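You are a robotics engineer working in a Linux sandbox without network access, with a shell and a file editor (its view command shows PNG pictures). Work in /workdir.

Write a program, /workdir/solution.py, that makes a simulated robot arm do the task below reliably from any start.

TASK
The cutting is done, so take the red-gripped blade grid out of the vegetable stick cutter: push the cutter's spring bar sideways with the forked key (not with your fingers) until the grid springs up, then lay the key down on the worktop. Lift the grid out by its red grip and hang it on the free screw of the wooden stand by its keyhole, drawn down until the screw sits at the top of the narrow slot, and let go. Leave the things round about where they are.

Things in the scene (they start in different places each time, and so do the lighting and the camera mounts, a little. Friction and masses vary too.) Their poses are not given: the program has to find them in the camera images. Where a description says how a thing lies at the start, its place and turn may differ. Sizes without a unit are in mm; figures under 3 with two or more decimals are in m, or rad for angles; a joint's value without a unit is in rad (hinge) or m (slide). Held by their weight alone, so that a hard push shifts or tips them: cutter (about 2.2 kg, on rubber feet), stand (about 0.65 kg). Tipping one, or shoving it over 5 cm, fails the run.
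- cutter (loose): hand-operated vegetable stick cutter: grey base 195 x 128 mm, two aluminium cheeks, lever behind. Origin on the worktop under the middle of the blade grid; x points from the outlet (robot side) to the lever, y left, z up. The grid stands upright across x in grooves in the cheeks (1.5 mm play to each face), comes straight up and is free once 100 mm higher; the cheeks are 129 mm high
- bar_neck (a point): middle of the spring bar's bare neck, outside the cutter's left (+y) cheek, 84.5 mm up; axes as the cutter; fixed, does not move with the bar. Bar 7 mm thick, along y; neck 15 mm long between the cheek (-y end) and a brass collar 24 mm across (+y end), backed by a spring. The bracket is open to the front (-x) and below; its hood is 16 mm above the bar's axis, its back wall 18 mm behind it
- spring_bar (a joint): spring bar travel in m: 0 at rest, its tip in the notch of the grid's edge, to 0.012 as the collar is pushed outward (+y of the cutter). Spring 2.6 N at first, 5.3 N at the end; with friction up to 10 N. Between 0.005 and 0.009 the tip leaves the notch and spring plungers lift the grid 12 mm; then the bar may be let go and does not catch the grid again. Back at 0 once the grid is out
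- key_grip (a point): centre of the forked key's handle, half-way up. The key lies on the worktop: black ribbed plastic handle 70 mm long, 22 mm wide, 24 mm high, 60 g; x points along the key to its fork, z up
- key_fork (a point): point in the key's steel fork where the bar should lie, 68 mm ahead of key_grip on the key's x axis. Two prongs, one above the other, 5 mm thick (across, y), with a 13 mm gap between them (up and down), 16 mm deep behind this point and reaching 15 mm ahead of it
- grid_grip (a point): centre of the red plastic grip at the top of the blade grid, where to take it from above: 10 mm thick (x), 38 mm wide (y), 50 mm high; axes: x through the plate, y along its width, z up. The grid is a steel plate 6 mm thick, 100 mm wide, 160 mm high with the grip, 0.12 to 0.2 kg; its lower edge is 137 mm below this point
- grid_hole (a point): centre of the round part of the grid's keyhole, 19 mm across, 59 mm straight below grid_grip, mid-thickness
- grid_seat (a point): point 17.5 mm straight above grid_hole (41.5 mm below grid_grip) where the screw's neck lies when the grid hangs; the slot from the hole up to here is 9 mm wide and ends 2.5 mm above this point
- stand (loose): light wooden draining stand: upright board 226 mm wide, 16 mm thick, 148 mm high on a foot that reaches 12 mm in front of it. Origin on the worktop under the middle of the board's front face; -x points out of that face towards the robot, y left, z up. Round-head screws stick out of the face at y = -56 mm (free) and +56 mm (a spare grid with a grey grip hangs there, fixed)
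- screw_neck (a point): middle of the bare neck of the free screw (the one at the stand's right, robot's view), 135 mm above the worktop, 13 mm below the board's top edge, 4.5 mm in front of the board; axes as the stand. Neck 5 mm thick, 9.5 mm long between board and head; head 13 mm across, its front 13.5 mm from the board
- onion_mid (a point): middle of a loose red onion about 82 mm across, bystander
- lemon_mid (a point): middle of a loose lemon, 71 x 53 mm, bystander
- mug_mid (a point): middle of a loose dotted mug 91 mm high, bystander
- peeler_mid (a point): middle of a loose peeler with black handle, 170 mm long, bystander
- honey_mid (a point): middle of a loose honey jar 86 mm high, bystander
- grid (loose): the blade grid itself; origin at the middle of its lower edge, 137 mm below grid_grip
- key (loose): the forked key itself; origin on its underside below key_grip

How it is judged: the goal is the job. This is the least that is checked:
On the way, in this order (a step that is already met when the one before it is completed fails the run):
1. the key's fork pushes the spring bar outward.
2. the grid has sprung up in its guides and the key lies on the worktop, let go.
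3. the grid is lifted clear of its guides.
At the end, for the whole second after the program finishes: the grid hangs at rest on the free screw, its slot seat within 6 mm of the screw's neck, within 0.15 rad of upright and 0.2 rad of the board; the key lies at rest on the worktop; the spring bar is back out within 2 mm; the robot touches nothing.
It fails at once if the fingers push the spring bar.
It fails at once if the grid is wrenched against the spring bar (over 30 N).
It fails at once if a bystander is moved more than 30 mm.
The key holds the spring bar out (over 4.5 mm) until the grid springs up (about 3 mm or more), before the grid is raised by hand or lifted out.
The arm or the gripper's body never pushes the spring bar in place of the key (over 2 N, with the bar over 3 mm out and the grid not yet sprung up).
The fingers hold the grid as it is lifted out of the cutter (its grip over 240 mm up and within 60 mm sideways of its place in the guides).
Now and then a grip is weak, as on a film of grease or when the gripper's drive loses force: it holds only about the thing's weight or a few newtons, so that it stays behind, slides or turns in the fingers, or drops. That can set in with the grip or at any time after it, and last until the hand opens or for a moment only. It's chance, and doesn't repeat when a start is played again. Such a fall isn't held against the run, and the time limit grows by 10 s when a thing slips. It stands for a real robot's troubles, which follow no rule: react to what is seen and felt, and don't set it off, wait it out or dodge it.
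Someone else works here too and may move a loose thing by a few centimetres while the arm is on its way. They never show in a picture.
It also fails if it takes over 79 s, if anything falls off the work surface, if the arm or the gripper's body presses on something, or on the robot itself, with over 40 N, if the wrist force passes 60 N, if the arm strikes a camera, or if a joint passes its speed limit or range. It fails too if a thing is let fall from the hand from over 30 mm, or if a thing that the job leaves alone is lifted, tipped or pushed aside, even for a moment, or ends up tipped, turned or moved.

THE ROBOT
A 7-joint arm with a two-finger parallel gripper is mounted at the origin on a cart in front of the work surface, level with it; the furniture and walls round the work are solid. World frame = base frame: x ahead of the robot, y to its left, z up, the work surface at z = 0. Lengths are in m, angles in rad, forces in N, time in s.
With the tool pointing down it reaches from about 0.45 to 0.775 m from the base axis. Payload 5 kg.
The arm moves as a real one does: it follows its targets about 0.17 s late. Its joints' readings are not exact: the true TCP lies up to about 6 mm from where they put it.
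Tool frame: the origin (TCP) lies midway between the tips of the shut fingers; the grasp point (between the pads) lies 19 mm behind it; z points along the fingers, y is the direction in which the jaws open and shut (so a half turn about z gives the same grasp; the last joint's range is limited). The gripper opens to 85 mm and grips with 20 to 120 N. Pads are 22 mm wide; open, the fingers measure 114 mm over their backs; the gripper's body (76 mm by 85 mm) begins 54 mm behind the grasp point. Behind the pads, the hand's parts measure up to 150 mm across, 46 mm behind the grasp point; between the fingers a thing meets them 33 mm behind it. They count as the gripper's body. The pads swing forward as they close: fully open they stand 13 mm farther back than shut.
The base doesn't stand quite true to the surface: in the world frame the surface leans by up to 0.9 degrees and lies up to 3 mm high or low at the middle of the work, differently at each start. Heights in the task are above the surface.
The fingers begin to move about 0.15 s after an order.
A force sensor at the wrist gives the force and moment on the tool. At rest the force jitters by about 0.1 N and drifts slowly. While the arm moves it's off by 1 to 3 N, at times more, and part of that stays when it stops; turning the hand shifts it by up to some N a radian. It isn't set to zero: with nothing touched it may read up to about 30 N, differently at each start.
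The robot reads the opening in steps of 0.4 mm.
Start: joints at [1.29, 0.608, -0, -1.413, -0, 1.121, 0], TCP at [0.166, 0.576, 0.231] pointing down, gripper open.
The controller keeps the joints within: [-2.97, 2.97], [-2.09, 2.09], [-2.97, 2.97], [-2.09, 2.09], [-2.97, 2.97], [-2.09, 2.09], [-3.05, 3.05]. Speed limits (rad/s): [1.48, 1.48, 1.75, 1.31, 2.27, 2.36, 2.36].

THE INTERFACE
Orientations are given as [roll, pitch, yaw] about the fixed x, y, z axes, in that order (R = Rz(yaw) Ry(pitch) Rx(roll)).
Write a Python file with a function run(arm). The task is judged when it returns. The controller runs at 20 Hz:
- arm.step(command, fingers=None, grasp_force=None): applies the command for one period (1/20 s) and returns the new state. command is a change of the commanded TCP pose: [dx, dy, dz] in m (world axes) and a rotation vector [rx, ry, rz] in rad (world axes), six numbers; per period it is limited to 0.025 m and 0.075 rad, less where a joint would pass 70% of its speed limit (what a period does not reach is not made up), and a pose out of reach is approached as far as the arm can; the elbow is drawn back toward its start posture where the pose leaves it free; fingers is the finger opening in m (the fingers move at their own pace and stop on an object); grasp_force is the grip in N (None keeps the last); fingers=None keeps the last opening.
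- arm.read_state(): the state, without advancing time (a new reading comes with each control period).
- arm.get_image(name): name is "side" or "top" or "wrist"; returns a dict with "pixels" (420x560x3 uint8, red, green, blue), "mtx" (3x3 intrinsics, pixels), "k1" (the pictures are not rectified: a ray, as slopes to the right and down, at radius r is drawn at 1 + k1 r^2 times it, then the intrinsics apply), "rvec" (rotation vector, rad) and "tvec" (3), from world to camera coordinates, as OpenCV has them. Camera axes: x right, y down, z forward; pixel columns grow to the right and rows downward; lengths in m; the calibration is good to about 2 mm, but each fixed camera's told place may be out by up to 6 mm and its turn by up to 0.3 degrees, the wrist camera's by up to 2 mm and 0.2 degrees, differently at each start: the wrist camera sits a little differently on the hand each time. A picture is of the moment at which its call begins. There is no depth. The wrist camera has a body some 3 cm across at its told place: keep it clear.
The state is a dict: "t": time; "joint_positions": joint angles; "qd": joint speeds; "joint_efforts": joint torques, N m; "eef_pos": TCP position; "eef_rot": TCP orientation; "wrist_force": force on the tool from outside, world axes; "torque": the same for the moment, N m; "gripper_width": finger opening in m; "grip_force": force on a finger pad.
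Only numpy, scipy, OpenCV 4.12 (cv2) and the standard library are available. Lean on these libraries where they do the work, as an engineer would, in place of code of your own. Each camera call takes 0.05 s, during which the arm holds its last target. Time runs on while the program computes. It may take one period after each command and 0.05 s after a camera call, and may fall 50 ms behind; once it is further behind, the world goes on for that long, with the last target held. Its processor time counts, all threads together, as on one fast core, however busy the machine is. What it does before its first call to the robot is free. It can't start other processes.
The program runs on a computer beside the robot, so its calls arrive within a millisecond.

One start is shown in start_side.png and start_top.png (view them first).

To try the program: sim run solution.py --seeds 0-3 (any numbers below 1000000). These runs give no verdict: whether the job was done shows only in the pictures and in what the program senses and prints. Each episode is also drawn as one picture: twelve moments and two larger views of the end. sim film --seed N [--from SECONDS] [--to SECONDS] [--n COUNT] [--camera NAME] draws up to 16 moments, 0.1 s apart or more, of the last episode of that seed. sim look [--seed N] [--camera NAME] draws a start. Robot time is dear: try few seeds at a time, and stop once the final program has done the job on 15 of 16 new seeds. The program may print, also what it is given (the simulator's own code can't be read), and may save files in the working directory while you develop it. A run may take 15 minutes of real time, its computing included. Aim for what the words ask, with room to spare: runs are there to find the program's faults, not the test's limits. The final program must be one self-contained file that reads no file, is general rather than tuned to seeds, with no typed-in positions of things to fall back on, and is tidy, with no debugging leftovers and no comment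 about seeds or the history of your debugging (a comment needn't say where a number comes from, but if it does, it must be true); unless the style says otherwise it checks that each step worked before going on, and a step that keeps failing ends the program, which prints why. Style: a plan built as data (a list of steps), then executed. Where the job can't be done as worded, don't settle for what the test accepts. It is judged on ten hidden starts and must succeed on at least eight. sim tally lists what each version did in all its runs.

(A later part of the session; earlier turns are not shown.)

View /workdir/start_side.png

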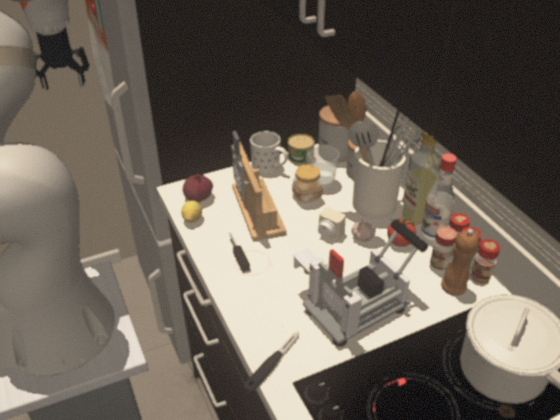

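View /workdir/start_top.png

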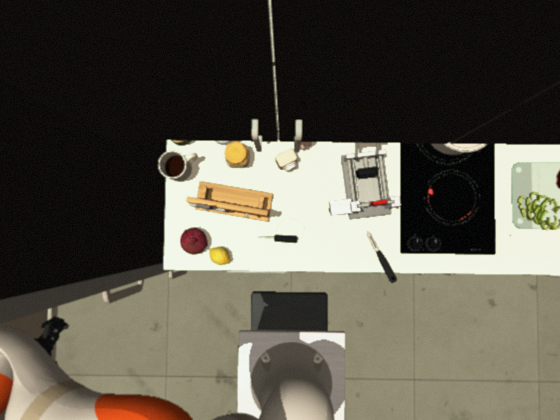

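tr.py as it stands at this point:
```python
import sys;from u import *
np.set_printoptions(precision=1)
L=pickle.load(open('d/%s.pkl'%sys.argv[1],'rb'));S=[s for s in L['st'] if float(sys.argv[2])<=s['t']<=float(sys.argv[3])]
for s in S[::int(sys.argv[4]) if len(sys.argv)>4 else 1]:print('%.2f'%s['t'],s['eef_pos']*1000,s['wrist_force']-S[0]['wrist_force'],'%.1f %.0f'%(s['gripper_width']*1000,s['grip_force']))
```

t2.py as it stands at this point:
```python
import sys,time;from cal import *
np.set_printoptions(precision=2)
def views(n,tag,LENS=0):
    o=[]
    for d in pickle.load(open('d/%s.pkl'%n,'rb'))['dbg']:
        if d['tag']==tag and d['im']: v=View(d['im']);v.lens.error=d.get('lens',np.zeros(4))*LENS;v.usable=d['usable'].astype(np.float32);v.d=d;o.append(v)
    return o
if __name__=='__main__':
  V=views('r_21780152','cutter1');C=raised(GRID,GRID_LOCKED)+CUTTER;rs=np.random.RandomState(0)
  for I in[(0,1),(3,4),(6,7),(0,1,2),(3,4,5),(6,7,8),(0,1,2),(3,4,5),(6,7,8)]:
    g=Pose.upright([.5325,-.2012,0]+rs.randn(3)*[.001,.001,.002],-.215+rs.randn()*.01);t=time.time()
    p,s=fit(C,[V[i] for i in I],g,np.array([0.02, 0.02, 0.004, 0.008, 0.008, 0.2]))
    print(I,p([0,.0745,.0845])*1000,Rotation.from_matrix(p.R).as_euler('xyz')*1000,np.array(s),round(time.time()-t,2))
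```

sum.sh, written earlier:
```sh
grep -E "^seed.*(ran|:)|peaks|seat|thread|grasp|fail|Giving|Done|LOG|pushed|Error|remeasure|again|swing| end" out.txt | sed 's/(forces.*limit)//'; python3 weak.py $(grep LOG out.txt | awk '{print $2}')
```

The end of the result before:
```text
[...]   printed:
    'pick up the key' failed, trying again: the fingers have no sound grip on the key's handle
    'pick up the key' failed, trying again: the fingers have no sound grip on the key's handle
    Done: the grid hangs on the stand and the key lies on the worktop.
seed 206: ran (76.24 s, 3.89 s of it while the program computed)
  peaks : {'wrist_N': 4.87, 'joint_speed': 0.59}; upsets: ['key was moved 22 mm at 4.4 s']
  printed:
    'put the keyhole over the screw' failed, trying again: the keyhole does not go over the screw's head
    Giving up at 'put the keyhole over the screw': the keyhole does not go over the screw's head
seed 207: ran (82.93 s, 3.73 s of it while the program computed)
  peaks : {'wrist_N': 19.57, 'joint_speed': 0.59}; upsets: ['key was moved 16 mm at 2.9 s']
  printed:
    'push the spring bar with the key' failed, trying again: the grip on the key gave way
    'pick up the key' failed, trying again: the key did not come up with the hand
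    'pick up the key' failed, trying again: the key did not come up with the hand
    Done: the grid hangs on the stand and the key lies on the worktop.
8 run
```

```bash
cd /workdir; cp $(ls -t pics/film_*_206.png | head -1) pics/f206.png; sim film --seed 207 --from 6 --to 42 --n 16 --camera wrist | tee f.txt; cp $(awk '{print $NF}' f.txt | tail -1) pics/f207.png; sim run dev.py --seeds 202,205,206,207 > out.txt; sh sum.sh
```

View /workdir/pics/f206.png

View /workdir/pics/f207.png

```text
picture: /workdir/pics/part_0_207.png
seed 202: ran (51.51 s, 3.01 s of it while the program computed)
  peaks : {'wrist_N': 6.58, 'joint_speed': 0.59}
    5.3 grasp <[8. 0. 5.] [0. 0. 0.]> 0.01265
    17.4 pushed 15.5 8 [ 0.13 -4.81 -0.29]
    32.0 sprung? 0.848 0.7445
    43.8 thread False -4.15
    44.0 gaveway <[491.  140.8  -2.9] [ -0.  -0. 104.]> 1 -0.4666
    44.7 thread False -0.1268
    44.8 gaveway <[491.1 140.8  -2.8] [ -2.   2. 104.]> 0.9859 -0.1722
    47.5 seat True 18.48 [-0.91 -0.14  5.22]
    47.7 gaveway <[491.2 140.9  -3.8] [ -1.   3. 104.]> 1 0.2215
    50.2 end <[492.9  85.5  35.6] [  1.   1. 107.]> 0.8602 <[-1.3  0.3  0.1] [  0. -10.   1.]> <[ 0.6 -0.2 -0.4] [2. 6. 2.]>
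    Done: the grid hangs on the stand and the key lies on the worktop.
    LOG r_22064316
seed 205: ran (35.89 s, 1.74 s of it while the program computed)
  peaks : {'wrist_N': 4.56, 'joint_speed': 0.61}; upsets: ['key was moved 21 mm at 4.4 s']
    8.6 grasp <[ 8.  13.   5.8] [ 0. 70. -0.]> 0.01169
    'pick up the key' failed, trying again: the key did not come up with the hand
    19.7 grasp <[16. -0.  5.] [0. 0. 0.]> 0.01449
    'pick up the key' failed, trying again: the fingers have no sound grip on the key's handle
    26.3 grasp <[16.  0.  5.] [0. 0. 0.]> 0.0164
    'pick up the key' failed, trying again: the fingers have no sound grip on the key's handle
    32.9 grasp <[16.  0.  5.] [0. 0. 0.]> 0.01866
    Giving up at 'pick up the key': the fingers have no sound grip on the key's handle
    LOG r_22061944
seed 206: ran (58.53 s, 3.27 s of it while the program computed)
  peaks : {'wrist_N': 5.62, 'joint_speed': 0.59}; upsets: ['key was moved 22 mm at 4.3 s']
    8.3 grasp <[-10.   0.   5.] [0. 0. 0.]> 0.01307
    20.4 pushed 15.5 7 [-0.48 -4.75 -0.01]
    33.8 sprung? 0.8365 0.7452
    40.0 remeasure <[414.1 139.  106.7] [-42.   0. 199.]> 0.7295 <[ -1.3  -0.8 -44.1] [ -45.    0. 1570.]>
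    44.7 thread False -4.339
    44.9 gaveway <[508.5 223.3  -4.1] [ -2.   0. 203.]> 0.9024 4.98
    47.4 thread True -10.63
    47.5 gaveway <[509.5 223.4  -3. ] [ -4.  -1. 211.]> 0.8602 1.723
    49.8 thread False -4.192
    50.0 gaveway <[509.7 223.2  -4. ] [ -7.  -3. 212.]> 1 1.697
    50.6 thread False -0.1764
    50.8 gaveway <[509.9 223.4  -4.6] [ -4.  -3. 212.]> 0.9855 1.84
    53.6 seat True 18.63 [-0.44 -0.05  3.57]
    53.8 gaveway <[510.  223.3  -4.8] [ -4.  -3. 212.]> 1 1.885
    56.3 end <[514.5 169.   29.9] [ 44.   9. 198.]> 0.6105 <[-1.1 -3.7 -3.5] [ 46.  14. -13.]> <[ 1.5  0.2 -0.8] [ 2. -2.  8.]>
    'check that the grid hangs' failed, trying again: the grid is not seen hanging on the screw
    57.2 end <[513.5 171.7  30.7] [ 63.   9. 209.]> 0.6702 <[-1.3 -2.6 -2.7] [64. 15. -3.]> <[ 1.5  0.2 -0.9] [ 3. -3.  8.]>
    Done: the grid hangs on the stand and the key lies on the worktop.
    LOG r_22065857
seed 207: ran (58.82 s, 3.87 s of it while the program computed)
  peaks : {'wrist_N': 6.0, 'joint_speed': 0.59}; upsets: ['key was moved 16 mm at 2.9 s']
    6.3 grasp <[0.  7.  5.8] [ 0. 70. -0.]> 0.01278
    18.3 pushed 15.5 7 [-0.38 -4.63  0.12]
    32.4 sprung? 0.8455 0.7609
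    34.1 remeasure <[ 513.6 -159.6   48.2] [97. 15. 25.]> 0.8696 <[ -5.    0.9 -39.6] [  80.    1. 1570.]>
    'lift the grid out' failed, trying again: the grip on the grid gave way
    37.2 guides <[ 515.2 -171.1   46.8] [11.  9. 26.]> [1.   0.93] <[-0.  -0.6 46.4] [ 8. 10. -0.]>
    40.8 sprung? 0.8761 0.795
    51.3 thread False -4.198
    51.5 gaveway <[542.4 174.4   0.2] [-6. 11. 28.]> 0.9865 0.08204
    52.1 thread False -0.1644
    52.3 gaveway <[542.7 174.5  -0.6] [-6. 16. 28.]> 0.9259 0.9477
    54.8 seat True 17.44 [-0.19 -0.33  3.63]
    55.0 gaveway <[542.5 174.5  -0.6] [-5. 14. 28.]> 0.9863 0.633
    57.5 end <[541.1 119.   40.3] [-3.  4. 30.]> 0.9255 <[-1.6 -0.1  0.4] [  0. -19.   1.]> <[ 0.4 -0.2  0.5] [ 1. 13.  3.]>
    Done: the grid hangs on the stand and the key lies on the worktop.
    LOG r_22066704
seed 202 drawn, picture: /workdir/pics/film_46_202.png
seed 205 drawn, picture: /workdir/pics/film_46_205.png
seed 206 drawn, picture: /workdir/pics/film_46_206.png
seed 207 drawn, picture: /workdir/pics/film_46_207.png
r_22061944 4 [(10.0, 3.4), (21.0, 3.4), (27.6, 1.2), (34.2, 1.9)]
```

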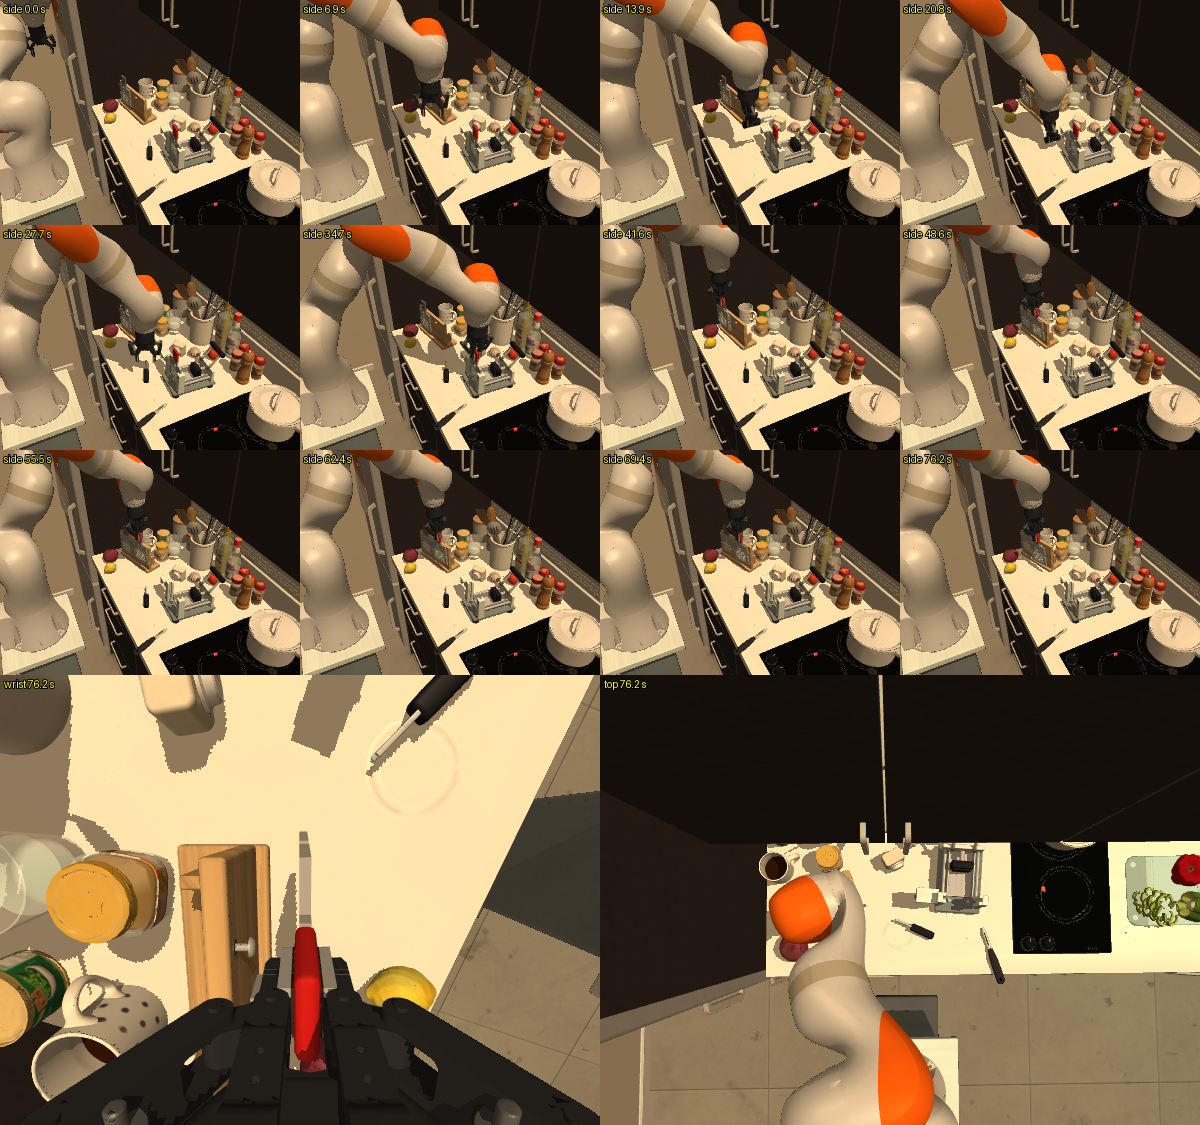

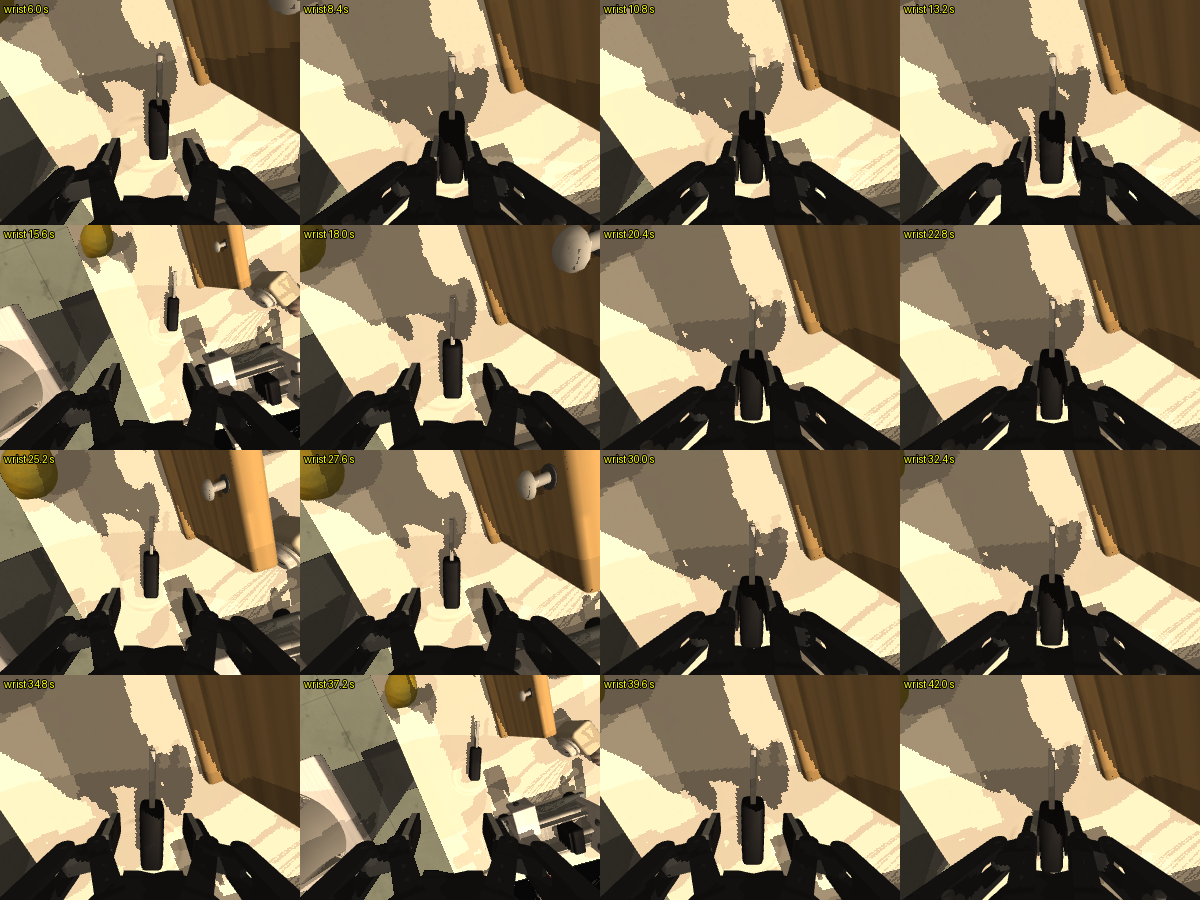

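```bash
cd /workdir; grep -E "^seed|slip|keyheld" out.txt | cut -c1-170; python3 tr.py r_22066704 33 34.6 2; python3 -c "
from t2 import *
o=[]
for r,t,P,I in (('r_22061944','keyheld',KEY,(0,1,2)),('r_22061944','slip',KEY,(0,)),('r_22065857','slip',GRID,(5,6)),('r_22066704','remeasure',GRID,(0,))):
  V=views(r,t,1)
  for i in I:o.append(draw(P,Pose(*V[i].d['pose']),V[i],3)[240:1230,730:1010])
grid(o,7)"
```

View /workdir/pics/a.png

```text
seed 202: ran (51.51 s, 3.01 s of it while the program computed)
    7.1 keyheld <[422.   -0.8  -1.8] [   4.   -0. 1261.]> 0.7974 <[-8.   1.  -5.1] [ 0.  0. -0.]> 0.02138 23.43
    8.7 slip <[421.9  -0.8  12.6] [   4.    5. 1260.]> 0.7908 <[-0.   0.1 -0.4] [-0.  5. -0.]> [0.62] 0.0195 102.6
    14.0 slip <[ 446.9 -166.7   69.7] [-5. 17. 82.]> 0.7516 <[-0.1 -0.  -0.4] [ 0.  4. -0.]> [0.6] 0.0195 102.9
    18.9 slip <[ 447.9 -166.5   70.3] [-4. 14. 82.]> 0.7303 <[-0.  -0.  -0.2] [ 0.  1. -1.]> [0.6] 0.0195 102.9
    21.1 slip <[422.8  -1.2 167.7] [   2.    7. 1268.]> 0.7843 <[-0.   0.1 -0.5] [-0.  7.  0.]> [0.63] 0.0195 102.9
    21.1 slip <[422.8  -1.2 167.6] [   2.    7. 1269.]> 0.7778 <[-0.1  0.  -0.5] [-0.  7.  1.]> [0.62] 0.0195 102.9
    34.6 slip <[ 563.5 -231.3  106.5] [ 21. -12.  85.]> 0.813 <[0.  0.2 1. ] [ 6. -0.  0.]> [0.85] 0.009 97.53
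    38.9 slip <[390.3  62.5 108.5] [ -7.   0. 109.]> 0.879 <[-0.1 -1.2  0.5] [-7.  0. -0.]> [0.88] 0.009 97.55
    42.0 slip <[466.5  82.3  53.6] [ -8.   6. 104.]> 0.8952 <[-0.1 -1.2  0.2] [-7.  0. -1.]> [0.91] 0.009 97.55
seed 205: ran (35.89 s, 1.74 s of it while the program computed)
    10.4 keyheld <[428.6  64.9   0.6] [  -7.    2. 1809.]> 0.6645 <[-8.   2.6 -6.3] [  0. -70.  -3.]> 0.02138 22.08
    21.4 keyheld <[427.1  64.    0.5] [  -4.    1. 1787.]> 0.3867 <[-16.3   1.5  -5.1] [  0.  -0. -25.]> 0.02138 23.06
    21.4 slip <[427.4  63.1  -0.7] [  -5.   20. 1785.]> 0.4189 <[-1.  -0.1 -1.2] [-0. 19. -2.]> [0.45] 0.02138 23.06
    28.0 keyheld <[425.2  62.9   0.5] [  -2.    1. 1800.]> 0.3667 <[-16.3   1.4  -5.1] [ -0.   0. -37.]> 0.02138 23.61
    28.1 slip <[425.5  61.7  -0.7] [  -2.    6. 1798.]> 0.4054 <[-1.3 -0.  -1.2] [-0.  5. -1.]> [0.39] 0.02138 23.61
    34.6 keyheld <[423.   61.9   0.6] [  -2.    1. 1814.]> 0.42 <[-16.2   1.4  -5.1] [ -0.   0. -39.]> 0.02138 23.68
seed 206: ran (58.53 s, 3.27 s of it while the program computed)
    10.0 keyheld <[452.6 -61.4  -2.8] [  -0.   -0. 1128.]> 0.7178 <[10.3  0.3 -5.1] [-0.  0. -1.]> 0.02138 23.6
    11.6 slip <[452.5 -61.4  11.5] [  -0.    8. 1127.]> 0.7485 <[-0.   0.  -0.5] [-0.  8. -1.]> [0.72] 0.0195 102.6
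    16.9 slip <[437.3 -80.9  69.3] [-11.  10. -79.]> 0.7423 <[-0.1 -0.1 -0.4] [0. 9. 2.]> [0.65] 0.0195 102.9
    21.9 slip <[438.9 -81.4  69.3] [-11.   9. -81.]> 0.7423 <[-0.2 -0.1 -0.4] [-0.  9.  1.]> [0.66] 0.0195 102.9
    23.8 slip <[454.  -61.  166.4] [  -6.   -7. 1133.]> 0.8395 <[ 0.1  0.  -0.3] [ 0. -1.  2.]> [0.71] 0.0195 102.9
    23.9 slip <[454.  -61.1 166.3] [  -6.   -7. 1134.]> 0.8519 <[ 0.1  0.  -0.3] [ 0. -1.  2.]> [0.72] 0.0195 102.9
    36.4 slip <[ 536.7 -165.5  104.3] [ -9.   0. -79.]> 0.6721 <[-0.2  0.1 -2.4] [-16.   1.  -0.]> [0.6] 0.009 97.65
    39.7 slip <[414.1 138.9 107.7] [-35.   1. 200.]> 0.7073 <[-0.2 -1.2 -3.6] [-35.   0.   0.]> [0.62] 0.009 97.72
    43.0 slip <[484.2 164.7  51. ] [ -6.  -2. 177.]> 0.7705 <[-0.1  0.1 -0.5] [-3.  1.  1.]> [0.65] 0.009 97.68
    45.8 slip <[494.5 166.1  51.6] [ -5.  -2. 177.]> 0.7869 <[-0.1  0.   0. ] [-0.  1.  1.]> [0.68] 0.009 97.55
    48.2 slip <[499.2 165.1  55.2] [ -4.  -2. 204.]> 0.7623 <[-0.2 -0.1  0.1] [1. 1. 1.]> [0.62] 0.009 97.66
seed 207: ran (58.82 s, 3.87 s of it while the program computed)
    8.0 keyheld <[466.6  33.4   3.4] [   3.   -1. 1240.]> 0.7821 <[ 0.3  1.4 -5.8] [ -0. -70.   4.]> 0.02138 23.57
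    9.6 slip <[466.4  33.1  17.5] [   3.    9. 1239.]> 0.7226 <[-0.3  0.1 -0.7] [ 0. 10. -1.]> [0.62] 0.0195 102.6
    14.9 slip <[403.8 -97.5  76.1] [-7. 39. 28.]> 0.7756 <[-0.7 -0.1 -1.2] [ 0. 17. -1.]> [0.6] 0.0195 102.8
    19.8 slip <[404.7 -98.   76.1] [-8. 39. 28.]> 0.7628 <[-0.6 -0.  -1. ] [ 0. 17. -2.]> [0.6] 0.0195 102.8
    22.0 slip <[467.8  32.1 172.6] [  -2.   13. 1250.]> 0.7628 <[-0.4  0.  -0.9] [ 0. 11.  0.]> [0.6] 0.0195 102.8
    22.0 slip <[467.8  32.1 172.6] [  -2.   14. 1249.]> 0.7742 <[-0.4  0.  -1. ] [ 0. 12.  0.]> [0.63] 0.0195 102.8
    43.4 slip <[ 515.3 -173.   111.8] [ 7. 12. 26.]> 0.7419 <[ 0.2 -0.2  0.3] [-0. -1.  3.]> [0.71] 0.009 97.41
    46.5 slip <[436.2 108.8 112.3] [-11.  -1.  36.]> 0.7823 <[ 0.2 -1.4 -0. ] [-11.  -1.   2.]> [0.79] 0.009 97.45
    49.5 slip <[514.3 117.4  56.5] [-15.  10.  28.]> 0.7984 <[ 0.2 -1.4 -0.4] [-12.  -1.   2.]> [0.72] 0.009 97.45
seed 202 drawn, picture: /workdir/pics/film_46_202.png
seed 205 drawn, picture: /workdir/pics/film_46_205.png
seed 206 drawn, picture: /workdir/pics/film_46_206.png
seed 207 drawn, picture: /workdir/pics/film_46_207.png
33.01 [ 514.8 -172.7  165.1] [0. 0. 0.] 29.6 0
33.11 [ 514.8 -172.7  165. ] [0.  0.1 0.1] 14.6 0
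33.21 [ 514.8 -172.7  165.1] [-0.   0.2  0.6] 9.0 97
33.31 [ 514.8 -172.7  165. ] [-0.   0.3  0.4] 9.0 97
33.46 [ 514.8 -172.7  165. ] [ 0.1  0.2 -0.4] 9.8 19
33.56 [ 514.7 -172.7  165.2] [-0.1  0.3 -1.2] 9.8 18
33.66 [ 514.8 -172.7  165.1] [-0.1  0.3  1. ] 9.8 18
33.76 [ 514.8 -172.7  165.1] [-0.2  0.4  1.5] 9.8 18
33.86 [ 514.8 -172.7  165.1] [-0.3  0.5  1.7] 9.8 18
34.16 [ 514.8 -172.7  165.1] [-0.2  0.5  1.5] 9.8 18
34.26 [ 514.8 -172.7  165.1] [-0.3  0.4  1.5] 9.8 18
34.36 [ 514.8 -172.7  165. ] [0.1 0.1 0.2] 23.2 0
34.46 [ 514.8 -172.7  165. ] [0.1 0.  0.3] 37.9 0
34.56 [ 514.8 -172.7  165. ] [0.1 0.  0.2] 52.9 0
```

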